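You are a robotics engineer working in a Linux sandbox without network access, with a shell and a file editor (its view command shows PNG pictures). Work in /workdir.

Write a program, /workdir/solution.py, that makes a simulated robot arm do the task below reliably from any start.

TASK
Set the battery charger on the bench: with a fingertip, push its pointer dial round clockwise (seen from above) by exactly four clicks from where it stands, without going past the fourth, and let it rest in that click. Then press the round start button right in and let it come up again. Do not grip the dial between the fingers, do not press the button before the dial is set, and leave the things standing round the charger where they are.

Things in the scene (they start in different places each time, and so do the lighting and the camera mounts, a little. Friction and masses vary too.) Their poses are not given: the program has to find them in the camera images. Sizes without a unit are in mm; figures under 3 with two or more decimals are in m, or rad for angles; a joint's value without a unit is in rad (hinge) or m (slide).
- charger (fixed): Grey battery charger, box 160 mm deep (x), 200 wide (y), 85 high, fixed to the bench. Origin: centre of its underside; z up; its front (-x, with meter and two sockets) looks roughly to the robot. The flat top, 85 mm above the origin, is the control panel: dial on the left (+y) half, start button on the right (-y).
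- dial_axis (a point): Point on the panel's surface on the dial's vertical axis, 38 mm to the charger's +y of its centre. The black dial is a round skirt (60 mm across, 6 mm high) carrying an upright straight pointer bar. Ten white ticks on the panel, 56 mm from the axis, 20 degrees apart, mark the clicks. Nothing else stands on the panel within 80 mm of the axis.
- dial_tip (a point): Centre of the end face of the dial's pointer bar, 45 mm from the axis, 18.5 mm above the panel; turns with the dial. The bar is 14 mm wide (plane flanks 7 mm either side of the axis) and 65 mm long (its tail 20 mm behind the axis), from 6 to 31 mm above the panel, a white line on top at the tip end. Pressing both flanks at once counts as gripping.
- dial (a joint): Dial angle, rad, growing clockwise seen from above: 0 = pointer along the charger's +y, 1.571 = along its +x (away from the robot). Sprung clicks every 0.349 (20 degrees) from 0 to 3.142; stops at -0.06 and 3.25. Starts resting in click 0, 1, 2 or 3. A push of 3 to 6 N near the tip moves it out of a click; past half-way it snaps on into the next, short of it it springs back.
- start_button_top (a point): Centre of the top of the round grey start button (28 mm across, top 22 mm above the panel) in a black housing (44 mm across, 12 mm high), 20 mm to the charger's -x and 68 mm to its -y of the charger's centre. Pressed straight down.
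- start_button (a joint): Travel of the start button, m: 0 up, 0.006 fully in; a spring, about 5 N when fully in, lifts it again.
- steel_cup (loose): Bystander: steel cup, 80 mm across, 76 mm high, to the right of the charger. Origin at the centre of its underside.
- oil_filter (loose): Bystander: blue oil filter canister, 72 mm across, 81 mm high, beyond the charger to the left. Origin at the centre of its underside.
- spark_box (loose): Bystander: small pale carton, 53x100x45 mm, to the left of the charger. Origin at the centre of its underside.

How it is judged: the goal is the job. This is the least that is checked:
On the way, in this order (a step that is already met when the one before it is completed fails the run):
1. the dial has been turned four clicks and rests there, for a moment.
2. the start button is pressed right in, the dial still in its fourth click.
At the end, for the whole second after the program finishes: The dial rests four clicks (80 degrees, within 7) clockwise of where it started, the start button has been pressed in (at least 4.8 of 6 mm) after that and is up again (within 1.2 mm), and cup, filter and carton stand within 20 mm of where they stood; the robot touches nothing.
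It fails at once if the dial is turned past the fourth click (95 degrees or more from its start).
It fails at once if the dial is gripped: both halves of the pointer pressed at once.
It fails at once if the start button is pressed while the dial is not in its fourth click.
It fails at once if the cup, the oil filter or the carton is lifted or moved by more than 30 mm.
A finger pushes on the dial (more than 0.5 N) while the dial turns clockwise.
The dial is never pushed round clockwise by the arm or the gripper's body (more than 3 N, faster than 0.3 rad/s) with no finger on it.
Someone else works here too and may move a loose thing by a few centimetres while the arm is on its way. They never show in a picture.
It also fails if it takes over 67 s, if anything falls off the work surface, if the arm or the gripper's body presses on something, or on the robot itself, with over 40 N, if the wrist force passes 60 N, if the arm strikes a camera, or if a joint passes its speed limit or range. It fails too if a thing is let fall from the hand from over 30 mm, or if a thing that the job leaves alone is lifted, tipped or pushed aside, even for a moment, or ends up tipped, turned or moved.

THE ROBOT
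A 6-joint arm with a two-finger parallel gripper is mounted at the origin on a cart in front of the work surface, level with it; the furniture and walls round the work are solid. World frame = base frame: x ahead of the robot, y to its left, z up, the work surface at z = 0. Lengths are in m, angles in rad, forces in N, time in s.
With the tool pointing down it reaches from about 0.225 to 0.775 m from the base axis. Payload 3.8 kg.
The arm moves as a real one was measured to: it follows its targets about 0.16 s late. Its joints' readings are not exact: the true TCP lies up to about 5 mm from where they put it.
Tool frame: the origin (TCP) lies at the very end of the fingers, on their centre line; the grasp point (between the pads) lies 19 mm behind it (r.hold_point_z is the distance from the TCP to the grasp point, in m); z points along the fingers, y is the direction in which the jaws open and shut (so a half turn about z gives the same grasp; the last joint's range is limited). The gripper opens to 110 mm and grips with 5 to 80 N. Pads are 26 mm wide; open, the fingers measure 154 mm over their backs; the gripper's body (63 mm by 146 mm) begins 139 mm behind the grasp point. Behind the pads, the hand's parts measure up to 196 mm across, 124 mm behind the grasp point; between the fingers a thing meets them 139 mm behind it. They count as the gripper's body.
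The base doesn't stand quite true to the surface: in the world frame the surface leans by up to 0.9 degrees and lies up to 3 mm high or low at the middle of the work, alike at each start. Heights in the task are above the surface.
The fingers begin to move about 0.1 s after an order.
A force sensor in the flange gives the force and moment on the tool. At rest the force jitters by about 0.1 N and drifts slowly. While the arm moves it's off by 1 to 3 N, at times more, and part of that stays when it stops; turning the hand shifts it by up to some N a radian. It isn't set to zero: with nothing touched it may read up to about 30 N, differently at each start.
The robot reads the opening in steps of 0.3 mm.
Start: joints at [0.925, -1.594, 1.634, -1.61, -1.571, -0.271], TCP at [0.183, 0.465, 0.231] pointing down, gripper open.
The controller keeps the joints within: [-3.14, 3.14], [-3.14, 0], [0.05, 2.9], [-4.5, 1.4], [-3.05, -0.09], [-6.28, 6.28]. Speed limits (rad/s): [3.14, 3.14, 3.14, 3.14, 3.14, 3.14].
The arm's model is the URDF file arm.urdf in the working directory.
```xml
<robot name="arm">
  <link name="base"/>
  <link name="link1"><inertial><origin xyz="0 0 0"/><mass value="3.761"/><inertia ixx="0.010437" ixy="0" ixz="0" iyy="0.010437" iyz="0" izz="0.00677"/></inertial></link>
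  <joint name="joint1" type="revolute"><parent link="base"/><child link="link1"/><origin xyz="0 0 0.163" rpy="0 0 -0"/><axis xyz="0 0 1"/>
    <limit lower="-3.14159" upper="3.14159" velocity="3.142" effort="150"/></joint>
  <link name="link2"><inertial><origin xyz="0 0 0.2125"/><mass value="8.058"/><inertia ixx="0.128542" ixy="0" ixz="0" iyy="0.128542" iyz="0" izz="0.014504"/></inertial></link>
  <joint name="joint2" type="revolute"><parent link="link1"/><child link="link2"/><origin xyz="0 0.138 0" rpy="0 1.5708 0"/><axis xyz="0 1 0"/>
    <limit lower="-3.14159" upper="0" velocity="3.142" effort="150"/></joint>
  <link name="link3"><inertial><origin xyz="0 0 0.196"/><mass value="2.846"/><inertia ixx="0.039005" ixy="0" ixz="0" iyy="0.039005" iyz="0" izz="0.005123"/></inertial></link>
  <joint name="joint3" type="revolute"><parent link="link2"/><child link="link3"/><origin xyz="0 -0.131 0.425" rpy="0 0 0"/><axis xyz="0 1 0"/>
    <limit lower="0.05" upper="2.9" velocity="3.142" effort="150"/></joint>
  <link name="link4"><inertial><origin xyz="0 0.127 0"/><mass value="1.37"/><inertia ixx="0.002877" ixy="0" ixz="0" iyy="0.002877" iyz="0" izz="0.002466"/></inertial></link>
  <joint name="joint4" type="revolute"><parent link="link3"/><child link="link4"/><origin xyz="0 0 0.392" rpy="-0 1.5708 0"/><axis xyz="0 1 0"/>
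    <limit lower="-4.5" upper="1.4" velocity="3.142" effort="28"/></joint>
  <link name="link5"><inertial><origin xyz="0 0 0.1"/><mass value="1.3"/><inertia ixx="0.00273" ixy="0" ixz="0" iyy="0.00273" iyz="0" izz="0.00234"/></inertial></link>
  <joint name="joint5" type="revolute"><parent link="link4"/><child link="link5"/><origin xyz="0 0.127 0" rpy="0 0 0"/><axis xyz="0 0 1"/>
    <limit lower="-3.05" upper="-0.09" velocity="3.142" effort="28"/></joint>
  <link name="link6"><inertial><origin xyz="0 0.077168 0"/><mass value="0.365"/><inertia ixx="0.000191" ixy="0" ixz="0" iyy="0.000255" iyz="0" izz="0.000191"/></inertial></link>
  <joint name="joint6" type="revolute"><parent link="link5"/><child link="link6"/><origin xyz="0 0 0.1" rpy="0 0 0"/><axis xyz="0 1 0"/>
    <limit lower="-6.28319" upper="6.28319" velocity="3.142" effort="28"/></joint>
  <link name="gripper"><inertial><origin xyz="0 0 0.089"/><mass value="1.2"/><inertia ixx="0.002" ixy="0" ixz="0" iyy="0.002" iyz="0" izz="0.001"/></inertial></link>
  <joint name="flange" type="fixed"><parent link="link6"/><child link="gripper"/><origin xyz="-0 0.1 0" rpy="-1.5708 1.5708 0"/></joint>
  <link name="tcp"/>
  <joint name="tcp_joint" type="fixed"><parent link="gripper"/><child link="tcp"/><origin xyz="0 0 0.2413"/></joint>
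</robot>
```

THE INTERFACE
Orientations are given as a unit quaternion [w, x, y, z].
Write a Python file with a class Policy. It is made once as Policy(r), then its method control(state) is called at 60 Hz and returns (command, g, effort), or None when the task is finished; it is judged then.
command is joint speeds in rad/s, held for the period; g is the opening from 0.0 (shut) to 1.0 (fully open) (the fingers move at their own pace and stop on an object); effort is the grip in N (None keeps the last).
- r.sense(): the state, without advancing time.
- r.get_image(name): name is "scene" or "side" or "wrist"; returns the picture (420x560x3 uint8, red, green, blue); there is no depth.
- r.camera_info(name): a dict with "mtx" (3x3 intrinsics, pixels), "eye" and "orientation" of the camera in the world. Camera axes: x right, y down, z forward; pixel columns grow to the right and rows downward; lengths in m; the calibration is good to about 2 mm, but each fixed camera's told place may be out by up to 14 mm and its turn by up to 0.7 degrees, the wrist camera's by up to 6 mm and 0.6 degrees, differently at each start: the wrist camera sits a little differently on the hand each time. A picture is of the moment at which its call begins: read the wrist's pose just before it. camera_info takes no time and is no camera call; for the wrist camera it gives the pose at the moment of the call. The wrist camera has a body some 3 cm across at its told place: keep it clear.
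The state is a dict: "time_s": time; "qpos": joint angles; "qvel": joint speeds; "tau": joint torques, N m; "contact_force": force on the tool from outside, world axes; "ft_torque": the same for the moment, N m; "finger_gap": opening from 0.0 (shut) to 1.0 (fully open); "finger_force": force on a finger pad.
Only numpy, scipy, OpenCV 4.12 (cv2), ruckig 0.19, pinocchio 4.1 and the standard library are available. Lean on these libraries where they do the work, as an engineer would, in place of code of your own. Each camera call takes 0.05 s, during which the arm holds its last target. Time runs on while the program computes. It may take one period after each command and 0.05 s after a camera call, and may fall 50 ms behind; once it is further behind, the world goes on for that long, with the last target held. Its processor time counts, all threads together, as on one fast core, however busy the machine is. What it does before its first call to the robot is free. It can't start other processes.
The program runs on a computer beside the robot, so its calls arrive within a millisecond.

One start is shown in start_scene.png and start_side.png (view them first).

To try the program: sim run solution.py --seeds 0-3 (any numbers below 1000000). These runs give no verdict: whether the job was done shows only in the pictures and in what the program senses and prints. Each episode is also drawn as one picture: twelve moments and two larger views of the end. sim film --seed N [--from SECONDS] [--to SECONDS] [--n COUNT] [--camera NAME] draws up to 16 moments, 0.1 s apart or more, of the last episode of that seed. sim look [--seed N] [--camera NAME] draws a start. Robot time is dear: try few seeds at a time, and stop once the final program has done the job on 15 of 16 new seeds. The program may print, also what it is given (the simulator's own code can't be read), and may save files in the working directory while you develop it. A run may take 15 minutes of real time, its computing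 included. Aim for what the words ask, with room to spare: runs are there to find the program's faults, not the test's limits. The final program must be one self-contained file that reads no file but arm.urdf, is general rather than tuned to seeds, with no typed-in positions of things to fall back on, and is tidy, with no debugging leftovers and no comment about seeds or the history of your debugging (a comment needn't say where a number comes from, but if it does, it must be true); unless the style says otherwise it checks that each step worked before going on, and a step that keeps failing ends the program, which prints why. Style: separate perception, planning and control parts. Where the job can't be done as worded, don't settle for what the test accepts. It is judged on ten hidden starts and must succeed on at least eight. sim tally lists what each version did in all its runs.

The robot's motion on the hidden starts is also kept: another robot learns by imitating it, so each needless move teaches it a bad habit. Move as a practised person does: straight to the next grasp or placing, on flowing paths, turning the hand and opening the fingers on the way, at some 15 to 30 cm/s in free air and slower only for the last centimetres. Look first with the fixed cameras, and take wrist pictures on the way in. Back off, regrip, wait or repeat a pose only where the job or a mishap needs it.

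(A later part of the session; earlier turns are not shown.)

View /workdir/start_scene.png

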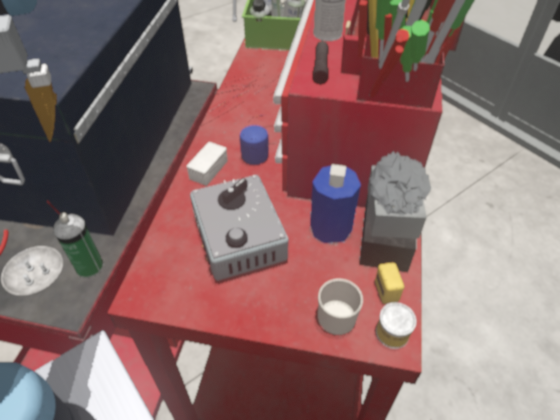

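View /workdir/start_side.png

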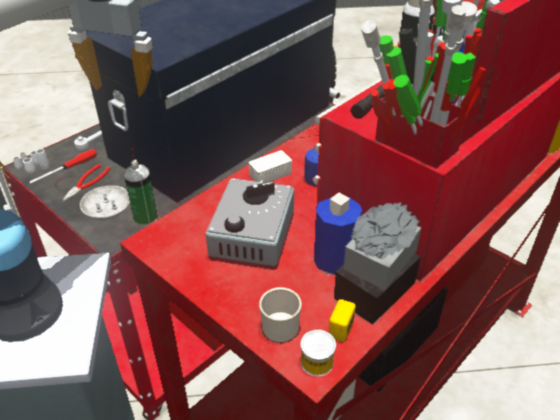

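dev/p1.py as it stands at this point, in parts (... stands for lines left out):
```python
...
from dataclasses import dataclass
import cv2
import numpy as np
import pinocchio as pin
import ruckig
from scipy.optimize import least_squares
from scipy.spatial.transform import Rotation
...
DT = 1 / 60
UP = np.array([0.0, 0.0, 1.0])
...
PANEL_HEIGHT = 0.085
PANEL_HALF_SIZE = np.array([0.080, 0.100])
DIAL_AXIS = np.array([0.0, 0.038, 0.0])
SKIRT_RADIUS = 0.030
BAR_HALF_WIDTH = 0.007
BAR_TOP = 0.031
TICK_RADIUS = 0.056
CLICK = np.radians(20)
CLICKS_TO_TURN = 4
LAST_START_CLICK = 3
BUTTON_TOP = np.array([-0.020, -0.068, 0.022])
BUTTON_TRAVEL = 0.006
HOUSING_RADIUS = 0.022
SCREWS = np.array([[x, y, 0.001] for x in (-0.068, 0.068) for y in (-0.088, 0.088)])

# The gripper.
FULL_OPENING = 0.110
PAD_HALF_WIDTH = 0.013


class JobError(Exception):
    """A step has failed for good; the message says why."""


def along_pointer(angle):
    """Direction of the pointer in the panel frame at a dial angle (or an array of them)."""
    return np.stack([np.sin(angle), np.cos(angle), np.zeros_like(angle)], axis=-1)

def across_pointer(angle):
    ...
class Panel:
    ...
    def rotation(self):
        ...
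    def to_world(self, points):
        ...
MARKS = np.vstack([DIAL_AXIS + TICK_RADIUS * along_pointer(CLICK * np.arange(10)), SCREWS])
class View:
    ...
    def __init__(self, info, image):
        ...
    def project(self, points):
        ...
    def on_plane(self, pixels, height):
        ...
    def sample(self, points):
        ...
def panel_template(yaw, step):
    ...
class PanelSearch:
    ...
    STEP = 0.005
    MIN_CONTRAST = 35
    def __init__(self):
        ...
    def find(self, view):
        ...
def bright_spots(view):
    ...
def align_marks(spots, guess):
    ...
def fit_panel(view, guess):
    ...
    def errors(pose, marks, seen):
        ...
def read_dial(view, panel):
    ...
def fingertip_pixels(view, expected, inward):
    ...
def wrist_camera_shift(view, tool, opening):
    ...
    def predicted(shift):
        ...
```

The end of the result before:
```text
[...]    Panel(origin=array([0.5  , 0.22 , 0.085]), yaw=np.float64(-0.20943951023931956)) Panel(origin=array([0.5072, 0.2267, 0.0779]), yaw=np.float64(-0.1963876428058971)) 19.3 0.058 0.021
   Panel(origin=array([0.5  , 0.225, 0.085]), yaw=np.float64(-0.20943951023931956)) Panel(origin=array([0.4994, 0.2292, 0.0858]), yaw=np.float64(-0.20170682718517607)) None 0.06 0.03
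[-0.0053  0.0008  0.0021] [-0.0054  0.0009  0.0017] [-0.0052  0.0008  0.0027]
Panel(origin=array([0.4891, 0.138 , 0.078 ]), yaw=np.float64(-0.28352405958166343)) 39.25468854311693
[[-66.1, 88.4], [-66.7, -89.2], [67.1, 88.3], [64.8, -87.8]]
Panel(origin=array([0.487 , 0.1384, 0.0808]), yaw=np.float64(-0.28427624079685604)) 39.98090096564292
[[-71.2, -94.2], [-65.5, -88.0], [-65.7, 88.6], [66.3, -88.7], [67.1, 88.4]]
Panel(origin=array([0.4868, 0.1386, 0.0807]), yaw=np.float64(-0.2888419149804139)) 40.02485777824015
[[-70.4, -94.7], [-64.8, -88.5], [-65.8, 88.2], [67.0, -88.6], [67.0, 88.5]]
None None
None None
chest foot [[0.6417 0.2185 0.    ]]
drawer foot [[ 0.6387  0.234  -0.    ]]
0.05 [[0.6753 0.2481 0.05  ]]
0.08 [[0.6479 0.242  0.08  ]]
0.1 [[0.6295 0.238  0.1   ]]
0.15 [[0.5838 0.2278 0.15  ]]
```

```bash
cd /workdir; sed -i 's/(-0.068, 0.068)/(-0.066, 0.066)/' dev/p1.py; cat > dev/p2.py <<'E'

# -------------------------------------------------------------------------------------- planning
# A hand pose is the vector [x, y, z, heading, lean]: the TCP's place, the bearing of the
# fingers' narrow side that faces the wrist camera, and how far the hand leans back to the robot.

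LEAN = np.radians(18)           # keeps the gripper's body off whatever stands behind the charger
PUSH_RADIUS = 0.035
PUSH_HEIGHT = 0.017             # of the fingertip: between the skirt and the top of the bar
HOVER_HEIGHT = BAR_TOP + 0.030
RUN_UP = np.radians(13)         # the finger comes down this far behind the pointer
STOP_SHORT = np.radians(3)      # the last click's spring does the rest
BUTTON_GAP = 0.003              # the slow press starts this far above the button

FREE = (0.28, 0.9, 6.0)         # speed, acceleration and jerk, in m and s
NEAR = (0.12, 0.6, 6.0)
PUSH = (0.045, 0.12, 1.5)
TURN_RADIUS = 0.14              # a radian of turning the hand counts as this much travel


class Planner:
    """Hand poses for the job, from where the panel is thought to be."""

    def __init__(self, panel):
        self.panel = panel
        self.lean_axis = np.cross(panel.origin, UP) / np.linalg.norm(panel.origin[:2])

    def tool_rotation(self, heading, lean):
        camera_side = np.array([np.cos(heading), np.sin(heading), 0.0])
        upright = np.column_stack([-camera_side, np.cross(UP, camera_side), -UP])
        return pin.exp3(lean * self.lean_axis) @ upright

    def tool_pose(self, pose):
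        return pin.SE3(self.tool_rotation(pose[3], pose[4]), pose[:3].copy())

    def at_pointer(self, angle, height=PUSH_HEIGHT):
        """The pose in which the fingers' narrow side just meets the pointer at a dial angle."""
        heading = self.panel.yaw - angle
        rotation = self.tool_rotation(heading, LEAN)
        forward = self.panel.rotation @ across_pointer(angle)
        # The leaning finger touches either with its tip or level with the top of the bar.
        overlap = BAR_TOP - PUSH_HEIGHT
        lead = max(0.0, rotation[:, 2] @ forward * overlap / rotation[2, 2])
        flank = DIAL_AXIS + PUSH_RADIUS * along_pointer(angle) - BAR_HALF_WIDTH * across_pointer(angle)
        corner = self.panel.to_world(flank + height * UP) - lead * forward
        return np.r_[corner + PAD_HALF_WIDTH * rotation[:, 0], heading, LEAN]

    def over_button(self, heading, height):
        """The upright pose with the fingertips at a height above the panel."""
        return np.r_[self.panel.to_world(np.r_[BUTTON_TOP[:2], height]), heading, 0.0]


class Stroke:
    """One jerk-limited movement from rest to rest; shape(0..1) is how far it has moved the hand."""

    def __init__(self, shape, length, limits):
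        self.shape, self.length, self.time = shape, max(length, 1e-5), 0.0
        request = ruckig.InputParameter(1)
        request.current_position, request.target_position = [0.0], [self.length]
        request.max_velocity, request.max_acceleration, request.max_jerk = ([limit] for limit in limits)
        self.profile = ruckig.Trajectory(1)
        ruckig.Ruckig(1).calculate(request, self.profile)

    @property
    def time_left(self):
        return max(self.profile.duration - self.time, 0.0)

    @property
    def progress(self):
        return self.profile.at_time(min(self.time, self.profile.duration))[0][0] / self.length

    @property
    def distance_left(self):
        return self.length * (1 - self.progress)


class Path:
    """The hand's path as a sum of strokes: starting one before the last has ended rounds the corner."""

    def __init__(self, pose):
        self.base, self.strokes = pose.copy(), []

    @property
    def pose(self):
        return self.base + sum(stroke.shape(stroke.progress) for stroke in self.strokes)

    @property
    def goal(self):
        return self.base + sum(stroke.shape(1.0) for stroke in self.strokes)

    def line_to(self, pose, limits):
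        step = pose - self.goal
        length = max(np.linalg.norm(step[:3]), TURN_RADIUS * np.linalg.norm(step[3:]))
        self.strokes.append(Stroke(lambda share: share * step, length, limits))
        return self.strokes[-1]

    def curve(self, pose_at, start, end, length, limits):
        first = pose_at(start)
        self.strokes.append(Stroke(lambda share: pose_at(start + share * (end - start)) - first, length, limits))
        return self.strokes[-1]

    def advance(self):
        for stroke in self.strokes:
            stroke.time += DT
        self.base += sum(stroke.shape(1.0) for stroke in self.strokes if not stroke.time_left)
        self.strokes = [stroke for stroke in self.strokes if stroke.time_left]

    def halt(self):
        self.base, self.strokes = self.pose, []


# --------------------------------------------------------------------------------------- control

class Arm:
    """Kinematics, and the joint speeds that carry the controller's target to a tool pose."""
    LAG = 0.16
    MAX_SPEED = 2.6

    def __init__(self):
        self.model = pin.buildModelFromUrdf("arm.urdf")
        self.data = self.model.createData()
        self.tcp = self.model.getFrameId("tcp")
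        self.target = None

    def tool_pose(self, q):
        pin.framesForwardKinematics(self.model, self.data, q)
        return self.data.oMf[self.tcp].copy()

    def speeds_to(self, goal):
        q = self.target.copy()
        for _ in range(2):
            error = pin.log6(self.tool_pose(q).actInv(goal)).vector
            q += np.linalg.solve(pin.computeFrameJacobian(self.model, self.data, q, self.tcp), error)
        speeds = (q - self.target) / DT
        speeds /= max(1.0, np.abs(speeds).max() / self.MAX_SPEED)
        self.target += speeds * DT
        return speeds


class ForceGauge:
    """The wrist force, lightly smoothed, less what it read when last zeroed."""

    def __init__(self):
        self.readings, self.offset = [], np.zeros(3)

    def update(self, force):
        self.readings = self.readings[-5:] + [np.array(force)]

    def zero(self):
        self.offset = np.mean(self.readings, axis=0)

    @property
    def force(self):
        return np.mean(self.readings[-2:], axis=0) - self.offset


# ------------------------------------------------------------------------------------------- job

class Policy:
    """Runs the job. Its steps are generators that yield once per control period."""
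    TRIES = 3
    BUMP_FORCE = 10.0
    JAM_FORCE = 25.0

    def __init__(self, r):
        self.robot = r
        self.search, self.arm, self.gauge = PanelSearch(), Arm(), ForceGauge()
        self.state = self.planner = self.path = self.camera_shift = None
        self.job = self.run()

    def control(self, state):
        self.state = state
        self.gauge.update(state["contact_force"])
        try:
            next(self.job)
        except StopIteration:
            return None
        except JobError as error:
            print(f"Stopped: {error}.")
            return None
        self.path.advance()
        return self.arm.speeds_to(self.planner.tool_pose(self.path.pose)), 0.0, 20.0

    def run(self):
        click = self.survey()
        click = yield from self.approach_dial(click)
        yield from self.set_dial(click)
        yield from self.press_button()

    def look(self, camera):
        return View(self.robot.camera_info(camera), self.robot.get_image(camera))

    def look_at_panel(self):
        """Take a wrist picture; returns the panel's pose and the dial's angle, each None if unseen."""
        tool = self.arm.tool_pose(self.robot.sense()["qpos"])
        view = self.look("wrist")
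        view.eye += tool.rotation @ self.camera_shift
        panel = fit_panel(view, self.planner.panel)
        return panel, read_dial(view, panel or self.planner.panel)

    def wait(self, seconds):
        for _ in range(round(seconds / DT)):
            yield

    def follow(self, stroke, distance_left=0.0, max_force=BUMP_FORCE):
        """Follow a stroke to within a distance of its end; halt and return False on too much force."""
        while stroke.time_left and stroke.distance_left > distance_left:
            if np.linalg.norm(self.gauge.force) > max_force:
                self.path.halt()
                return False
            yield
        return True

    def survey(self):
        self.arm.target = np.array(self.state["qpos"], float)
        tool = self.arm.tool_pose(self.arm.target)
        self.camera_shift = wrist_camera_shift(self.look("wrist"), tool, FULL_OPENING * self.state["finger_gap"])
        panels, angles = [], []
        for camera in ("scene", "side"):
            view = self.look(camera)
            panel = self.search.find(view)
            panels.append(panel)
            angles.append(read_dial(view, fit_panel(view, panel) or panel))
        self.planner = Planner(Panel(np.mean([p.origin for p in panels], axis=0), np.mean([p.yaw for p in panels])))
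        self.path = Path(np.r_[tool.translation, np.arctan2(-tool.rotation[1, 0], -tool.rotation[0, 0]), 0.0])
        self.gauge.zero()
        print(self.camera_shift, self.planner.panel, angles)
        return round(np.mean([a for a in angles if a is not None]) / CLICK)

    def approach_dial(self, click):
        reach = self.path.line_to(self.planner.at_pointer(click * CLICK - RUN_UP, HOVER_HEIGHT), FREE)
        for distance in (0.10, 0.015):
            assert (yield from self.follow(reach, distance))
            panel, angle = self.look_at_panel()
            print(panel, angle and np.degrees(angle))
            if panel:
                self.planner.panel = panel
                if angle is not None:
                    click = round(angle / CLICK)
                self.path.line_to(self.planner.at_pointer(click * CLICK - RUN_UP, HOVER_HEIGHT), NEAR)
        assert panel and angle is not None
        return click

    def set_dial(self, click):
        start, end = click * CLICK - RUN_UP, (click + CLICKS_TO_TURN) * CLICK - STOP_SHORT
        self.gauge.zero()
        assert (yield from self.follow(self.path.line_to(self.planner.at_pointer(start), NEAR), 0.003))
        push = self.path.curve(self.planner.at_pointer, start, end, PUSH_RADIUS * (end - start), PUSH)
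        assert (yield from self.follow(push, max_force=self.JAM_FORCE))
        yield from self.wait(0.25)
        panel, angle = self.look_at_panel()
        print(panel, angle and np.degrees(angle))
        yield from self.follow(self.path.line_to(self.planner.at_pointer(end - .1, HOVER_HEIGHT), NEAR), 0.022)

    def press_button(self):
        heading = self.path.goal[3]
        yield from self.follow(self.path.line_to(self.planner.over_button(heading, HOVER_HEIGHT), FREE), 0.04)
        yield from self.follow(self.path.line_to(self.planner.over_button(heading, BUTTON_TOP[2] + .005), NEAR))
        yield from self.wait(0.25)
        print(self.look_at_panel())
        self.gauge.zero()
        yield from self.follow(self.path.line_to(self.planner.over_button(heading, BUTTON_TOP[2] - .011), (.005,.1,2)), max_force=8)
        yield from self.wait(0.3)
        yield from self.follow(self.path.line_to(self.planner.over_button(heading, BUTTON_TOP[2] + .004), (.01,.1,2)), max_force=100)
        yield from self.follow(self.path.line_to(self.planner.over_button(heading, HOVER_HEIGHT), NEAR))
        yield from self.wait(0.25)
E
cat > dev/logger.py <<'E'

import pickle, time
_P = Policy
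class Policy(_P):
    def __init__(s, r):
        s.log, s.pics = [], []
        super().__init__(r)
    def look(s, camera):
        st = s.robot.sense(); ci = s.robot.camera_info(camera)
        v = super().look(camera)
        s.pics.append((camera, st, ci, v.image)); return v
    def control(s, st):
        try: out = super().control(st)
        except AssertionError as e: print('assert', e); out = None
        s.log.append((st, s.path.pose if s.path else None, s.gauge.force, None if out is None else out[0]))
        if out is None:
            p = s.planner.panel
            name = 'data/run_%d.pkl' % time.time_ns(); print(name, 'shift', (s.camera_shift*1e3).round(1), p.origin.round(4), round(p.yaw,3))
            pickle.dump((s.pics, s.log, (p.origin, p.yaw), s.camera_shift, s.planner.lean_axis), open(name, 'wb'))
        return out
E
cat dev/p1.py dev/p2.py > solution.py; cat solution.py dev/logger.py > dev/run.py
cat > dev/clear.py <<'E'
import sys;sys.path.insert(0,'.')
from solution import *
import itertools
# hand hull vs. the red chest (wedge with apex A, top 0.31)
g=np.linspace(-1,1,9)
body=np.array([[.0315*a,.073*b,-z] for a in g for b in g for z in (.158,.19,.23)]+[[.02*a,.05*b,-.12] for a in g for b in g]+[[-.07+.018*a,.008+.018*b,-.205] for a in g for b in g])
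A=np.array([.612,.232]);n1=np.array([-.77,-.63]);n2=np.array([-.63,.77])
def cl(P):
    d=np.c_[(P[:,:2]-A)@n1,(P[:,:2]-A)@n2,P[:,2]-.30];return np.linalg.norm(np.maximum(d,0),axis=1).min()
w=[]
for x,y,yaw,c in itertools.product((.545,),np.arange(.1,.24,.02),(-.35,0,.35),range(4)):
    pl=Planner(Panel(np.array([x,y,.085]),yaw));ps=[pl.at_pointer(a) for a in np.linspace(c*CLICK-.2,(c+4)*CLICK,10)]
    a=pl.at_pointer((c+4)*CLICK,HOVER_HEIGHT);b=pl.over_button(a[3],.03);ps2=[a+(b-a)*u for u in np.linspace(0,1,8)]
    w.append([min(cl(pl.tool_pose(p).translation+body@pl.tool_pose(p).rotation.T) for p in q) for q in (ps,ps2)])
print(np.min(w,0),np.median(w,0))
E
python3 dev/clear.py && sim run dev/run.py --seeds 2
```

```text
[0. 0.] [0.01682606 0.03630437]
seed 2: ran (5.03 s)
  peaks (forces smoothed over 0.04 s; joint_speed as a share of its limit): {'wrist_N': 20.72, 'joint_speed': 0.38}
  printed:
    [-0.00530089  0.00077123  0.00222417] Panel(origin=array([0.49  , 0.1525, 0.085 ]), yaw=np.float64(-0.26179938779914946)) [0.732881099230594, 0.7463779273884192]
    Panel(origin=array([0.48712597, 0.13694033, 0.0806606 ]), yaw=np.float64(-0.28974442907614084)) 39.03714134080729
    Panel(origin=array([0.48732442, 0.1369292 , 0.07952434]), yaw=np.float64(-0.2900994161878407)) 39.78527544960999
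    assert 
    data/run_1799215485810383068.pkl shift [-5.3  0.8  2.2] [0.4873 0.1369 0.0795] -0.29
seed 2 drawn, picture: /workdir/pics/film_10_2.png
1 run
```

```bash
cd /workdir; cat > dev/ana.py <<'E'
import sys,pickle,glob;sys.path.insert(0,'.')
from solution import *
np.set_printoptions(precision=1,suppress=True,linewidth=170)
f=sorted(glob.glob('data/run_*'))[int(sys.argv[1])];t0,t1,k=float(sys.argv[2]),float(sys.argv[3]),int(sys.argv[4])
pics,log,pn,sh,la=pickle.load(open(f,'rb'));pn=Panel(*pn);A=Arm()
for st,pose,F,v in log[::k]:
    if not t0<=st['time_s']<=t1: continue
    T=A.tool_pose(st['qpos']);c=T.act(np.array([-.013,0,0]));l=(c-pn.origin)@pn.rotation-DIAL_AXIS;r=np.hypot(*l[:2])
    ang=np.arctan2(l[0],l[1])+np.arcsin(min(1,.007/r))
    print('%.2f'%st['time_s'],'ang %.1f r %.1f'%(np.degrees(ang),r*1e3),'h %.2f'%((T.translation[2]-pn.origin[2])*1e3),'cmdh %.2f'%((pose[2]-pn.origin[2])*1e3),'Ft,r,z',np.array([F@pn.rotation@across_pointer(ang),F@pn.rotation@along_pointer(ang),F[2]]))
w=[p[3][...,::-1] for p in pics if p[0]=='wrist'][1:]
w+= [w[0]*0]*(-len(w)%3)
cv2.imwrite('pics/w.png',np.vstack([np.hstack(w[i:i+3]) for i in range(0,len(w),3)]))
E
python3 dev/ana.py -1 2 6 2
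```

View /workdir/pics/film_10_2.png

View /workdir/pics/w.png

```text
2.02 ang -6.2 r 48.7 h 65.81 cmdh 59.21 Ft,r,z [-1.  -0.3 -0.4]
2.05 ang -1.3 r 45.1 h 64.62 cmdh 57.16 Ft,r,z [-0.1 -1.   0. ]
2.08 ang 3.9 r 42.3 h 63.39 cmdh 54.84 Ft,r,z [ 0.1 -0.9 -0.1]
2.12 ang 8.9 r 40.1 h 62.03 cmdh 52.07 Ft,r,z [-0.1 -0.7  0. ]
2.15 ang 13.5 r 38.6 h 60.45 cmdh 48.75 Ft,r,z [-0.1 -0.9  0.3]
2.18 ang 17.3 r 37.5 h 58.63 cmdh 45.01 Ft,r,z [ 0.  -0.5  0.8]
2.22 ang 20.3 r 36.9 h 56.48 cmdh 41.05 Ft,r,z [-0.5 -0.6  0.6]
2.25 ang 22.5 r 36.5 h 54.00 cmdh 37.05 Ft,r,z [-0.9 -0.8  0.8]
2.28 ang 24.1 r 36.2 h 51.14 cmdh 33.05 Ft,r,z [ 0.3 -0.4  0.8]
2.32 ang 25.1 r 36.1 h 47.94 cmdh 29.08 Ft,r,z [-0.1 -0.5  1. ]
2.35 ang 25.8 r 36.0 h 44.49 cmdh 25.34 Ft,r,z [-0.3 -0.3  0.8]
2.38 ang 26.3 r 35.9 h 40.86 cmdh 22.05 Ft,r,z [-0.4 -0.7  0.5]
2.42 ang 26.6 r 35.9 h 37.14 cmdh 19.38 Ft,r,z [-0.6 -0.6  0.8]
2.45 ang 26.7 r 35.8 h 33.43 cmdh 17.38 Ft,r,z [-0.6 -0.8 -0.2]
2.48 ang 26.8 r 35.8 h 29.85 cmdh 16.05 Ft,r,z [-0.3 -0.7 -0.6]
2.52 ang 26.9 r 35.7 h 26.56 cmdh 15.35 Ft,r,z [-0.4 -0.6 -0.6]
2.55 ang 26.9 r 35.7 h 23.67 cmdh 15.11 Ft,r,z [-0.7 -0.5 -0.5]
2.58 ang 26.9 r 35.6 h 21.26 cmdh 15.10 Ft,r,z [-0.4 -0.7 -0.3]
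2.62 ang 26.9 r 35.6 h 19.38 cmdh 15.15 Ft,r,z [-0.3 -0.7 -0. ]
2.65 ang 27.1 r 35.6 h 18.09 cmdh 15.21 Ft,r,z [ 0.1 -0.6 -0.2]
2.68 ang 27.4 r 35.6 h 17.13 cmdh 15.28 Ft,r,z [-0.8 -1.1  0.1]
2.72 ang 27.8 r 35.6 h 16.43 cmdh 15.37 Ft,r,z [-0.3 -1.   0.5]
2.75 ang 28.3 r 35.6 h 16.01 cmdh 15.47 Ft,r,z [-0.4  0.1 -0.1]
2.78 ang 29.1 r 35.6 h 15.76 cmdh 15.59 Ft,r,z [-0.8 -0.3 -0.2]
2.82 ang 30.1 r 35.6 h 15.62 cmdh 15.72 Ft,r,z [-0.9 -1.1 -0.2]
2.85 ang 31.3 r 35.6 h 15.58 cmdh 15.87 Ft,r,z [-1.5 -1.1 -0.4]
2.88 ang 32.7 r 35.6 h 15.58 cmdh 16.03 Ft,r,z [-1.6 -1.  -0.2]
2.92 ang 34.2 r 35.6 h 15.63 cmdh 16.20 Ft,r,z [-1.5 -0.6 -0.4]
2.95 ang 36.0 r 35.6 h 15.72 cmdh 16.37 Ft,r,z [-1.2 -1.  -0.3]
2.98 ang 38.0 r 35.6 h 15.81 cmdh 16.54 Ft,r,z [-0.8 -1.   0. ]
3.02 ang 39.8 r 35.5 h 15.85 cmdh 16.71 Ft,r,z [-4.6 -2.6  1. ]
3.05 ang 41.2 r 35.6 h 15.85 cmdh 16.88 Ft,r,z [-9.3 -4.2  2.4]
3.08 ang 42.8 r 35.6 h 15.91 cmdh 17.06 Ft,r,z [-12.7  -5.    3.2]
3.12 ang 45.2 r 35.6 h 16.14 cmdh 17.23 Ft,r,z [-9.8 -1.5  0.2]
3.15 ang 46.5 r 35.6 h 16.09 cmdh 17.40 Ft,r,z [-11.9  -2.3   1.1]
3.18 ang 49.2 r 35.5 h 16.29 cmdh 17.57 Ft,r,z [-14.8  -1.8  -0.7]
3.22 ang 52.9 r 35.5 h 16.66 cmdh 17.74 Ft,r,z [-1.8 -1.3 -0.6]
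3.25 ang 55.7 r 35.5 h 16.91 cmdh 17.91 Ft,r,z [-1.8 -1.4 -0.6]
3.28 ang 58.0 r 35.5 h 17.08 cmdh 18.08 Ft,r,z [-4.3 -1.9 -0.7]
3.32 ang 59.5 r 35.5 h 17.18 cmdh 18.24 Ft,r,z [-9.3 -3.7  1.2]
3.35 ang 61.1 r 35.6 h 17.32 cmdh 18.40 Ft,r,z [-11.7  -4.2   1.6]
3.38 ang 62.9 r 35.6 h 17.50 cmdh 18.56 Ft,r,z [-9.4 -3.9  1.2]
3.42 ang 64.4 r 35.6 h 17.62 cmdh 18.72 Ft,r,z [-17.2  -4.   -0.2]
3.45 ang 66.9 r 35.6 h 17.83 cmdh 18.87 Ft,r,z [-9.9 -3.9  0.2]
3.48 ang 70.3 r 35.6 h 18.08 cmdh 19.03 Ft,r,z [-3.7 -2.6 -0.1]
3.52 ang 73.0 r 35.7 h 18.28 cmdh 19.17 Ft,r,z [-3.8 -1.4 -0. ]
3.55 ang 75.4 r 35.8 h 18.45 cmdh 19.31 Ft,r,z [-4.7 -1.6 -0. ]
3.58 ang 77.0 r 35.8 h 18.60 cmdh 19.45 Ft,r,z [-9.9 -4.   0.5]
3.62 ang 78.5 r 35.7 h 18.77 cmdh 19.59 Ft,r,z [-12.4  -4.7   0.7]
3.65 ang 80.1 r 35.7 h 18.96 cmdh 19.72 Ft,r,z [-15.3  -5.2   0.1]
3.68 ang 82.6 r 35.8 h 19.12 cmdh 19.84 Ft,r,z [-10.8  -4.8  -0. ]
3.72 ang 83.5 r 35.7 h 19.31 cmdh 19.96 Ft,r,z [-23.   -5.9  -0.5]
```

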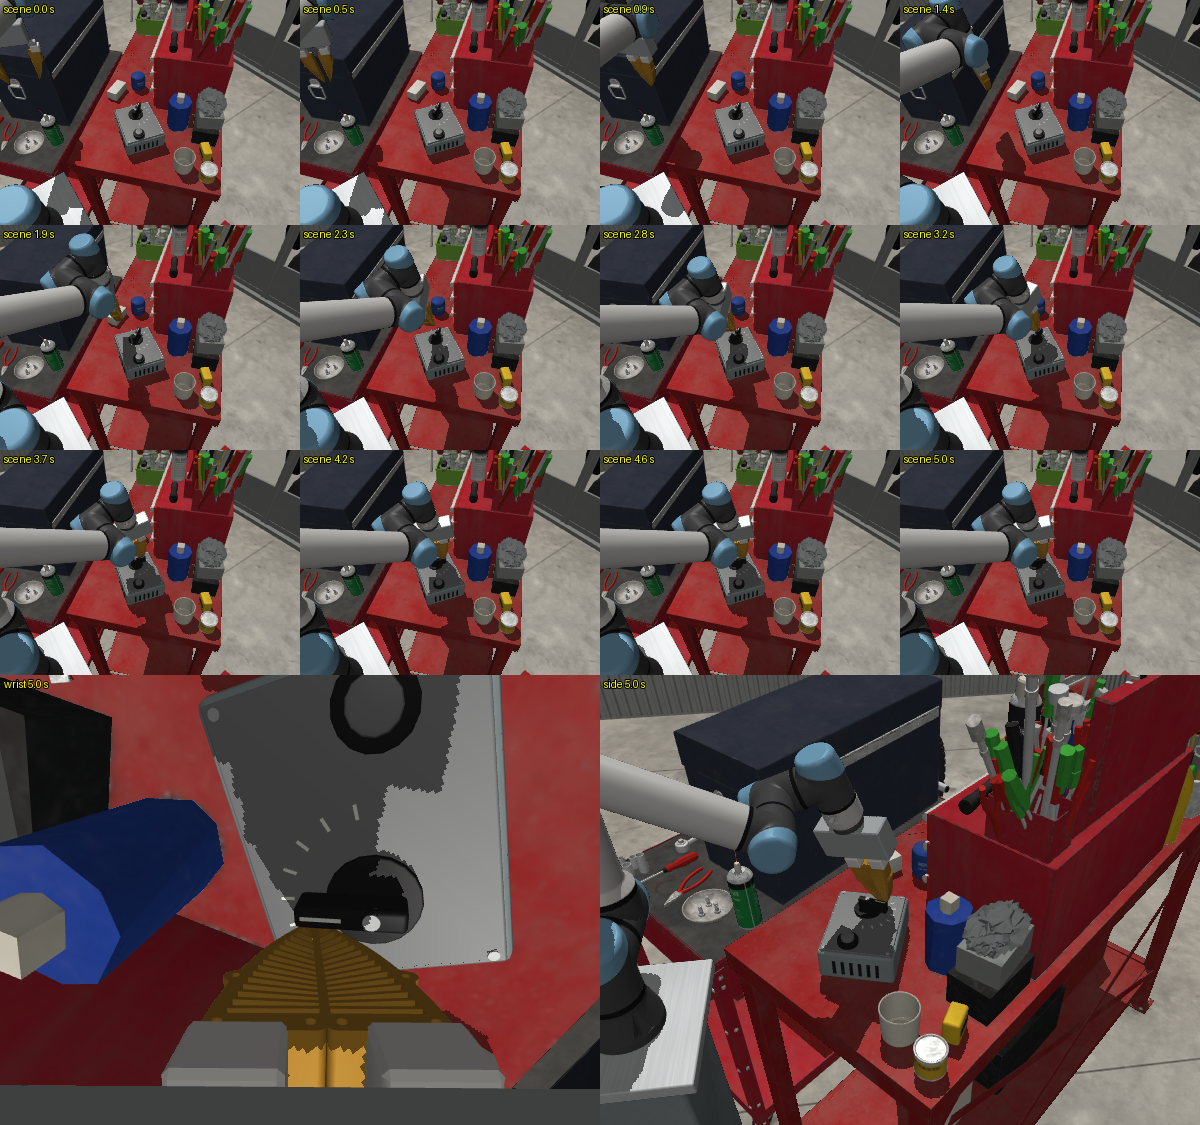

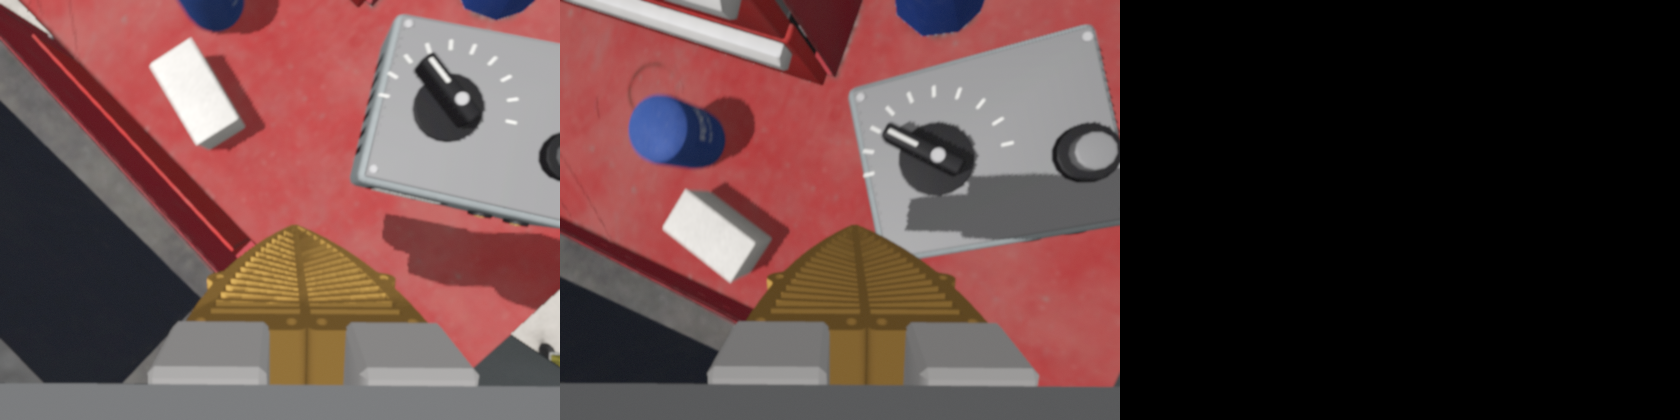

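```bash
cd /workdir; python3 - <<'E'
s=open('dev/p2.py').read()
a=s.index('    def at_pointer');b=s.index('    def over_button')
s=s[:a]+'''    def at_pointer(self, angle, height=PUSH_HEIGHT):
        """The pose in which the fingertip's outer edge just meets the pointer at a dial angle."""
        heading = self.panel.yaw - angle - SKEW
        rotation = self.tool_rotation(heading, LEAN)
        forward = self.panel.rotation @ across_pointer(angle)
        outward = self.panel.rotation @ along_pointer(angle)
        # The edge slants, so it touches either with its tip or level with the top of the bar.
        tip, edge = rotation @ EDGE_TIP, rotation @ EDGE_DIRECTION
        top = tip + edge * (BAR_TOP - PUSH_HEIGHT - tip[2]) / edge[2]
        lead = max(tip @ forward, top @ forward)
        reach = max(tip @ outward, top @ outward)
        place = (self.panel.to_world(DIAL_AXIS + height * UP)
                 + (PUSH_RADIUS - reach) * outward - (BAR_HALF_WIDTH + lead) * forward)
        return np.r_[place, heading, LEAN]

'''+s[b:]
s=s.replace("LEAN = np.radians(18) ","LEAN = np.radians(24) ").replace("PUSH_RADIUS = 0.035","SKEW = np.radians(20)           # so that the edge farthest from the dial's axis does the pushing\nPUSH_RADIUS = 0.040")
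open('dev/p2.py','w').write(s)
s=open('dev/p1.py').read()
s=s.replace("PAD_HALF_WIDTH = 0.013\n","""PAD_HALF_WIDTH = 0.013
# The pushing edge of the shut, wedge-shaped fingers in the tool frame: its tip and its direction.
EDGE_TIP = np.array([-PAD_HALF_WIDTH, 0.001, 0.0])
EDGE_DIRECTION = np.array([0.0, 0.5, -1.0])
""")
open('dev/p1.py','w').write(s)
s=open('dev/ana.py').read()
s=s.replace("    print('%.2f'%st","""    pl=Planner(pn);aa=np.radians(np.arange(0,170,.1)) if 0 else None
    tip=T.act(EDGE_TIP);e=T.rotation@EDGE_DIRECTION;top=tip+e*(pn.origin[2]+BAR_TOP-tip[2])/e[2]
    ang,r=max((np.arctan2(l[0],l[1])+np.arcsin(min(1,.007/np.hypot(*l[:2]))),np.hypot(*l[:2])) for l in [(c-pn.origin)@pn.rotation-DIAL_AXIS for c in (tip,top)])
    print('%.2f'%st""")
open('dev/ana.py','w').write(s)
E
cat > dev/mk.sh <<'E'
cat dev/p1.py dev/p2.py > solution.py; cat solution.py dev/logger.py > dev/run.py
E
sh dev/mk.sh; python3 dev/clear.py; python3 -c "
from solution import *
p=Planner(Panel(np.array([.5,0,.085]),0));print(p.tool_rotation(0,0))"
sim run dev/run.py --seeds 2;python3 dev/ana.py -1 2.6 20 3
```

```text
[0.         0.00661505] [0.02818278 0.04784641]
[[-1.  0.  0.]
 [ 0.  1.  0.]
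 [ 0.  0. -1.]]
seed 2: ran (11.82 s)
  peaks (forces smoothed over 0.04 s; joint_speed as a share of its limit): {'wrist_N': 14.14, 'joint_speed': 0.37}
  printed:
    [-0.00530089  0.00077123  0.00222417] Panel(origin=array([0.49  , 0.1525, 0.085 ]), yaw=np.float64(-0.26179938779914946)) [0.732881099230594, 0.7463779273884192]
    Panel(origin=array([0.48708525, 0.13696577, 0.08047435]), yaw=np.float64(-0.29081021380248334)) 39.42006682568583
    Panel(origin=array([0.48730827, 0.13717925, 0.08015643]), yaw=np.float64(-0.29103655886554186)) 39.983624166171204
    Panel(origin=array([0.48690741, 0.13806398, 0.08108181]), yaw=np.float64(-0.28656980464997767)) 119.83046098921338
    (None, None)
    data/run_1799215596075775870.pkl shift [-5.3  0.8  2.2] [0.4873 0.1372 0.0802] -0.291
seed 2 drawn, picture: /workdir/pics/film_11_2.png
1 run
2.60 ang 26.9 r 39.7 h 22.18 cmdh 17.00 Ft,r,z [-0.5 -0.5 -0.2]
2.65 ang 27.1 r 39.7 h 19.98 cmdh 17.00 Ft,r,z [ 0.  -0.4 -0.2]
2.70 ang 27.5 r 39.7 h 18.66 cmdh 17.00 Ft,r,z [-0.6 -0.9  0.5]
2.75 ang 28.2 r 39.7 h 17.88 cmdh 17.00 Ft,r,z [-0.4  0.3 -0. ]
2.80 ang 29.3 r 39.8 h 17.46 cmdh 17.00 Ft,r,z [-0.9 -0.3 -0.2]
2.85 ang 30.7 r 39.8 h 17.26 cmdh 17.00 Ft,r,z [-1.6 -0.7 -0.3]
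2.90 ang 32.5 r 39.9 h 17.15 cmdh 17.00 Ft,r,z [-1.8 -0.5 -0.4]
2.95 ang 34.8 r 40.5 h 17.07 cmdh 17.00 Ft,r,z [-1.2 -0.6 -0.3]
3.00 ang 37.5 r 40.5 h 17.01 cmdh 17.00 Ft,r,z [-0.8 -0.6  0.2]
3.05 ang 40.0 r 40.5 h 16.95 cmdh 17.00 Ft,r,z [-5.5 -2.4  1.7]
3.10 ang 42.3 r 40.6 h 16.89 cmdh 17.00 Ft,r,z [-10.   -2.7   2.6]
3.15 ang 45.2 r 40.7 h 16.94 cmdh 17.00 Ft,r,z [-8.5 -0.7  2.3]
3.20 ang 47.8 r 40.7 h 16.94 cmdh 17.00 Ft,r,z [-10.3  -2.9   3. ]
3.25 ang 52.1 r 40.6 h 17.06 cmdh 17.00 Ft,r,z [-0.9 -0.3  0.6]
3.30 ang 55.8 r 40.5 h 17.08 cmdh 17.00 Ft,r,z [-1.9 -0.2  0.4]
3.35 ang 59.1 r 40.5 h 17.06 cmdh 17.00 Ft,r,z [-2.7 -0.3  1.1]
3.40 ang 61.7 r 40.5 h 17.08 cmdh 17.00 Ft,r,z [-8.6 -2.1  2.6]
3.45 ang 64.2 r 40.6 h 17.18 cmdh 17.00 Ft,r,z [-12.2  -3.7   3.9]
3.50 ang 67.2 r 40.6 h 17.26 cmdh 17.00 Ft,r,z [-12.2  -2.4   3.6]
3.55 ang 70.5 r 40.6 h 17.33 cmdh 17.00 Ft,r,z [-9.2 -0.6  2.9]
3.60 ang 74.8 r 40.5 h 17.22 cmdh 17.00 Ft,r,z [-2.5 -0.3  1.7]
3.65 ang 78.4 r 40.5 h 17.16 cmdh 17.00 Ft,r,z [-2.6 -0.9  1.1]
3.70 ang 81.2 r 40.5 h 17.24 cmdh 17.00 Ft,r,z [-6.4 -2.3  3.4]
3.75 ang 83.6 r 40.5 h 17.43 cmdh 17.00 Ft,r,z [-10.5  -4.    4.7]
3.80 ang 86.3 r 40.5 h 17.64 cmdh 17.00 Ft,r,z [-8.8 -3.1  5.2]
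3.85 ang 89.0 r 40.5 h 17.77 cmdh 17.00 Ft,r,z [-17.6  -4.6   6.2]
3.90 ang 93.0 r 40.6 h 17.79 cmdh 17.00 Ft,r,z [-5.  -1.5  4.8]
3.95 ang 97.3 r 40.5 h 17.44 cmdh 17.00 Ft,r,z [-3.9 -0.7  2. ]
4.00 ang 100.6 r 40.5 h 17.33 cmdh 17.00 Ft,r,z [-6.1 -1.1  2.4]
4.05 ang 102.9 r 40.5 h 17.57 cmdh 17.00 Ft,r,z [-9.6 -1.3  3.2]
4.10 ang 105.1 r 40.5 h 17.78 cmdh 17.00 Ft,r,z [-11.6  -2.4   4. ]
4.15 ang 107.3 r 40.5 h 17.92 cmdh 17.00 Ft,r,z [-10.   -3.1   4.5]
4.20 ang 109.0 r 40.5 h 18.10 cmdh 17.00 Ft,r,z [-14.7  -5.3   6.5]
4.25 ang 111.0 r 40.6 h 18.10 cmdh 17.00 Ft,r,z [-10.2  -3.1   5.6]
4.30 ang 113.6 r 40.6 h 17.62 cmdh 17.00 Ft,r,z [-3.6 -0.7  1.7]
4.35 ang 115.3 r 40.6 h 17.26 cmdh 17.00 Ft,r,z [-3.2 -0.9  1.6]
4.40 ang 115.9 r 40.7 h 17.21 cmdh 17.00 Ft,r,z [-3.2 -1.   2.3]
4.45 ang 116.3 r 40.7 h 17.17 cmdh 17.00 Ft,r,z [-3.7 -1.4  1.7]
4.50 ang 116.7 r 40.6 h 17.07 cmdh 17.00 Ft,r,z [-3.5 -1.7  1.4]
4.55 ang 116.8 r 40.6 h 17.03 cmdh 17.00 Ft,r,z [-3.3 -1.7  1.4]
4.65 ang 117.0 r 40.6 h 17.00 cmdh 17.04 Ft,r,z [-3.3 -1.5  1.5]
4.70 ang 117.0 r 40.6 h 17.01 cmdh 17.58 Ft,r,z [-3.1 -1.6  1.5]
4.75 ang 117.0 r 40.6 h 17.04 cmdh 19.32 Ft,r,z [-3.3 -1.7  1.4]
4.80 ang 116.8 r 40.5 h 17.26 cmdh 22.56 Ft,r,z [-3.3 -1.5  1. ]
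4.85 ang 116.0 r 40.3 h 18.10 cmdh 27.26 Ft,r,z [-3.3 -1.3  0.5]
4.90 ang 114.5 r 40.0 h 19.83 cmdh 32.94 Ft,r,z [-2.6 -0.9  0.1]
4.95 ang 111.6 r 39.6 h 22.74 cmdh 38.92 Ft,r,z [-2.3 -1.4 -0.4]
5.00 ang 107.6 r 39.2 h 26.76 cmdh 44.89 Ft,r,z [-2.4 -1.2 -1.5]
5.05 ang 102.8 r 39.0 h 31.62 cmdh 50.59 Ft,r,z [-2.2 -1.5 -0.6]
5.10 ang 98.2 r 39.1 h 36.97 cmdh 55.33 Ft,r,z [-2.5 -0.1 -0.8]
5.15 ang 98.0 r 39.0 h 42.45 cmdh 58.61 Ft,r,z [-2.1 -0.8  0.2]
5.20 ang 98.8 r 38.6 h 47.65 cmdh 60.39 Ft,r,z [-2.9 -0.8 -0.1]
5.25 ang 101.4 r 37.6 h 52.08 cmdh 60.96 Ft,r,z [-3.4 -1.   0.6]
5.30 ang 106.6 r 36.0 h 55.43 cmdh 61.00 Ft,r,z [-3.5 -1.6  0.7]
5.35 ang 115.6 r 34.1 h 57.64 cmdh 61.00 Ft,r,z [-3.2 -2.1  0.7]
5.40 ang 128.7 r 33.0 h 58.91 cmdh 61.00 Ft,r,z [-3.  -3.   0.5]
5.45 ang 144.6 r 33.9 h 59.55 cmdh 61.00 Ft,r,z [-1.8 -3.1  0.7]
5.50 ang 159.7 r 38.2 h 59.87 cmdh 61.00 Ft,r,z [-0.2 -3.7  0.7]
5.55 ang 175.4 r 32.8 h 60.00 cmdh 61.00 Ft,r,z [ 0.6 -3.2  1.1]
5.60 ang 186.1 r 43.2 h 60.08 cmdh 60.88 Ft,r,z [ 1.5 -3.7  1.3]
5.65 ang 185.0 r 66.5 h 60.13 cmdh 60.00 Ft,r,z [ 0.7 -3.1  0.7]
5.70 ang -163.8 r 67.5 h 60.13 cmdh 57.75 Ft,r,z [ 0.2 -2.7  1.2]
5.75 ang -161.4 r 79.0 h 59.85 cmdh 54.00 Ft,r,z [ 0.3 -2.   1.4]
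5.80 ang -160.0 r 89.2 h 58.85 cmdh 48.93 Ft,r,z [ 1.  -2.4  2. ]
5.85 ang -159.4 r 97.8 h 56.78 cmdh 43.22 Ft,r,z [ 0.8 -2.1  1.9]
5.90 ang -159.5 r 104.6 h 53.64 cmdh 37.60 Ft,r,z [ 0.7 -1.9  1.8]
5.95 ang -159.9 r 109.6 h 49.42 cmdh 32.84 Ft,r,z [ 1.  -1.8  1.1]
6.00 ang -160.7 r 113.2 h 44.69 cmdh 29.49 Ft,r,z [ 0.9 -2.3  1.2]
6.05 ang -161.6 r 115.8 h 39.90 cmdh 27.65 Ft,r,z [ 1.7 -2.4  1.5]
6.10 ang -162.4 r 117.6 h 35.62 cmdh 27.05 Ft,r,z [ 1.3 -2.6  0.5]
6.15 ang -163.0 r 118.9 h 32.34 cmdh 27.00 Ft,r,z [ 1.  -2.7  0.6]
6.20 ang -163.2 r 119.5 h 30.07 cmdh 27.00 Ft,r,z [ 0.9 -3.   0.5]
6.25 ang -163.2 r 119.6 h 28.71 cmdh 27.00 Ft,r,z [ 0.3 -2.6  0.8]
6.30 ang -163.2 r 119.7 h 27.92 cmdh 27.00 Ft,r,z [ 0.1 -2.5  0.7]
6.35 ang -163.2 r 119.7 h 27.50 cmdh 27.00 Ft,r,z [ 0.2 -2.6  0.9]
6.40 ang -163.2 r 119.7 h 27.26 cmdh 27.00 Ft,r,z [ 0.4 -2.3  1. ]
6.50 ang -163.2 r 119.7 h 27.09 cmdh 26.96 Ft,r,z [ 0.2  0.2 -0.1]
6.55 ang -163.2 r 119.7 h 27.04 cmdh 26.75 Ft,r,z [0.  0.  0.1]
6.60 ang -163.2 r 119.7 h 27.00 cmdh 26.50 Ft,r,z [ 0.2  0.3 -0.1]
6.65 ang -163.2 r 119.7 h 26.90 cmdh 26.25 Ft,r,z [ 0.3  0.2 -0. ]
6.70 ang -163.2 r 119.7 h 26.74 cmdh 26.00 Ft,r,z [ 0.3  0.1 -0. ]
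6.75 ang -163.2 r 119.7 h 26.55 cmdh 25.75 Ft,r,z [ 0.2 -0.1  0. ]
6.80 ang -163.2 r 119.7 h 26.33 cmdh 25.50 Ft,r,z [-0.1 -0.  -0.1]
6.85 ang -163.2 r 119.7 h 26.09 cmdh 25.25 Ft,r,z [ 0.1 -0.1  0.3]
6.90 ang -163.2 r 119.7 h 25.85 cmdh 25.00 Ft,r,z [ 0.2 -0.2  0.2]
6.95 ang -163.2 r 119.7 h 25.61 cmdh 24.75 Ft,r,z [ 0.3 -0.2  0.2]
7.00 ang -163.2 r 119.7 h 25.36 cmdh 24.50 Ft,r,z [ 0.4 -0.2  0.4]
7.05 ang -163.2 r 119.7 h 25.15 cmdh 24.25 Ft,r,z [0.7 0.1 1.7]
7.10 ang -163.2 r 119.7 h 24.93 cmdh 24.00 Ft,r,z [1.1 0.3 1.8]
7.15 ang -163.2 r 119.7 h 24.69 cmdh 23.75 Ft,r,z [1.  0.2 2.1]
7.20 ang -163.2 r 119.7 h 24.45 cmdh 23.50 Ft,r,z [1.3 0.4 2.4]
7.25 ang -163.2 r 119.7 h 24.20 cmdh 23.25 Ft,r,z [1.4 0.6 2.2]
7.30 ang -163.2 r 119.7 h 23.96 cmdh 23.00 Ft,r,z [1.5 0.5 2.5]
7.35 ang -163.2 r 119.7 h 23.72 cmdh 22.75 Ft,r,z [1.7 0.2 2.4]
7.40 ang -163.2 r 119.7 h 23.47 cmdh 22.50 Ft,r,z [1.6 0.2 2.7]
7.45 ang -163.2 r 119.7 h 23.22 cmdh 22.25 Ft,r,z [1.6 0.3 2.8]
7.50 ang -163.2 r 119.7 h 22.99 cmdh 22.00 Ft,r,z [1.9 0.3 2.8]
7.55 ang -163.2 r 119.7 h 22.74 cmdh 21.75 Ft,r,z [1.7 0.4 3.2]
7.60 ang -163.2 r 119.7 h 22.50 cmdh 21.50 Ft,r,z [1.9 0.3 3.3]
7.65 ang -163.2 r 119.7 h 22.25 cmdh 21.25 Ft,r,z [1.9 0.7 3.1]
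7.70 ang -163.2 r 119.7 h 22.00 cmdh 21.00 Ft,r,z [1.8 0.6 3.2]
7.75 ang -163.2 r 119.7 h 21.77 cmdh 20.75 Ft,r,z [1.9 0.6 3.2]
7.80 ang -163.2 r 119.7 h 21.53 cmdh 20.50 Ft,r,z [2.2 0.7 3.4]
7.85 ang -163.2 r 119.7 h 21.28 cmdh 20.25 Ft,r,z [2.  0.6 3.5]
7.90 ang -163.2 r 119.7 h 21.04 cmdh 20.00 Ft,r,z [2.2 0.9 3.5]
7.95 ang -163.2 r 119.7 h 20.79 cmdh 19.75 Ft,r,z [2.1 0.9 4. ]
8.00 ang -163.2 r 119.7 h 20.55 cmdh 19.50 Ft,r,z [1.8 0.7 4.1]
8.05 ang -163.2 r 119.7 h 20.31 cmdh 19.25 Ft,r,z [2.  0.6 4.5]
8.10 ang -163.2 r 119.7 h 20.05 cmdh 19.00 Ft,r,z [2.2 0.6 4.9]
8.15 ang -163.2 r 119.7 h 19.81 cmdh 18.75 Ft,r,z [2.1 0.6 4.8]
8.20 ang -163.2 r 119.7 h 19.57 cmdh 18.50 Ft,r,z [2.1 0.8 4.9]
8.25 ang -163.2 r 119.7 h 19.32 cmdh 18.25 Ft,r,z [2.6 0.8 5. ]
8.30 ang -163.2 r 119.7 h 19.08 cmdh 18.00 Ft,r,z [2.5 0.7 5.1]
8.35 ang -163.2 r 119.7 h 18.84 cmdh 17.75 Ft,r,z [2.6 0.9 5.8]
8.40 ang -163.3 r 119.6 h 18.68 cmdh 17.67 Ft,r,z [3.2 1.3 8.4]
8.45 ang -163.3 r 119.6 h 18.53 cmdh 17.67 Ft,r,z [ 3.6  1.6 10.3]
8.50 ang -163.3 r 119.6 h 18.44 cmdh 17.67 Ft,r,z [ 4.   1.8 11.7]
8.55 ang -163.3 r 119.6 h 18.39 cmdh 17.67 Ft,r,z [ 4.6  2.1 12.7]
8.60 ang -163.3 r 119.6 h 18.37 cmdh 17.67 Ft,r,z [ 4.7  2.2 13. ]
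8.65 ang -163.3 r 119.6 h 18.36 cmdh 17.67 Ft,r,z [ 4.7  2.3 13.3]
8.70 ang -163.3 r 119.6 h 18.34 cmdh 17.68 Ft,r,z [ 4.7  2.3 13.5]
8.75 ang -163.3 r 119.6 h 18.34 cmdh 17.85 Ft,r,z [ 4.9  2.4 13.3]
8.80 ang -163.3 r 119.6 h 18.35 cmdh 18.25 Ft,r,z [ 4.9  2.4 13.3]
8.85 ang -163.3 r 119.6 h 18.41 cmdh 18.75 Ft,r,z [ 4.5  2.2 12.8]
8.90 ang -163.3 r 119.6 h 18.53 cmdh 19.25 Ft,r,z [ 4.   1.8 10.6]
8.95 ang -163.3 r 119.6 h 18.75 cmdh 19.75 Ft,r,z [3.2 1.3 7.7]
9.00 ang -163.2 r 119.7 h 19.00 cmdh 20.25 Ft,r,z [2.3 0.8 4.9]
9.05 ang -163.2 r 119.7 h 19.37 cmdh 20.75 Ft,r,z [2.2 0.9 4.3]
9.10 ang -163.2 r 119.7 h 19.81 cmdh 21.25 Ft,r,z [2.2 0.5 4.2]
9.15 ang -163.2 r 119.7 h 20.26 cmdh 21.75 Ft,r,z [1.8 0.9 3.7]
9.20 ang -163.2 r 119.7 h 20.74 cmdh 22.25 Ft,r,z [1.9 0.8 3.4]
9.25 ang -163.2 r 119.7 h 21.22 cmdh 22.75 Ft,r,z [1.7 0.8 3.1]
9.30 ang -163.2 r 119.7 h 21.70 cmdh 23.25 Ft,r,z [1.5 0.9 2.7]
9.35 ang -163.2 r 119.7 h 22.20 cmdh 23.75 Ft,r,z [1.6 0.5 2.6]
9.40 ang -163.2 r 119.7 h 22.68 cmdh 24.25 Ft,r,z [1.8 0.7 2.5]
9.45 ang -163.2 r 119.7 h 23.16 cmdh 24.75 Ft,r,z [1.6 0.3 2.2]
9.50 ang -163.2 r 119.7 h 23.66 cmdh 25.25 Ft,r,z [1.5 0.6 1.8]
9.55 ang -163.2 r 119.7 h 24.14 cmdh 25.71 Ft,r,z [1.3 0.8 1.7]
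9.60 ang -163.2 r 119.7 h 24.62 cmdh 25.96 Ft,r,z [1.2 0.6 1.3]
9.65 ang -163.2 r 119.7 h 25.09 cmdh 26.00 Ft,r,z [1.2 0.5 1.5]
9.70 ang -163.2 r 119.7 h 25.45 cmdh 26.12 Ft,r,z [0.8 0.  0.2]
9.75 ang -163.2 r 119.7 h 25.69 cmdh 27.00 Ft,r,z [ 0.7  0.2 -0. ]
9.80 ang -163.2 r 119.7 h 25.91 cmdh 29.25 Ft,r,z [ 0.7  0.1 -0.2]
9.85 ang -163.2 r 119.7 h 26.40 cmdh 33.00 Ft,r,z [ 0.7  0.  -0.6]
9.90 ang -163.2 r 119.8 h 27.57 cmdh 38.10 Ft,r,z [ 0.7  0.  -1.5]
9.95 ang -163.1 r 119.8 h 29.74 cmdh 43.90 Ft,r,z [ 0.7  0.2 -1.6]
10.00 ang -162.7 r 119.3 h 33.07 cmdh 49.64 Ft,r,z [ 0.8  0.2 -0.9]
10.05 ang -161.8 r 118.3 h 37.39 cmdh 54.59 Ft,r,z [ 0.9 -0.3 -0.3]
10.10 ang -160.7 r 117.2 h 42.30 cmdh 58.14 Ft,r,z [ 0.4 -0.  -1. ]
10.15 ang -159.6 r 116.1 h 47.26 cmdh 60.19 Ft,r,z [ 0.4  0.3 -0.5]
10.20 ang -158.6 r 115.2 h 51.71 cmdh 60.92 Ft,r,z [0.6 0.6 0. ]
10.25 ang -157.8 r 114.4 h 55.24 cmdh 61.00 Ft,r,z [0.4 0.7 0.1]
10.30 ang -157.2 r 114.0 h 57.68 cmdh 61.00 Ft,r,z [ 0.5 -0.1 -0.1]
10.35 ang -156.8 r 113.7 h 59.16 cmdh 61.00 Ft,r,z [ 0.7 -0.1 -0.3]
10.40 ang -156.6 r 113.6 h 60.00 cmdh 61.00 Ft,r,z [ 1.  -0.  -0.2]
10.45 ang -156.5 r 113.5 h 60.46 cmdh 61.00 Ft,r,z [ 0.5  0.  -0.4]
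10.50 ang -156.4 r 113.5 h 60.71 cmdh 61.00 Ft,r,z [ 0.7  0.2 -0.7]
```

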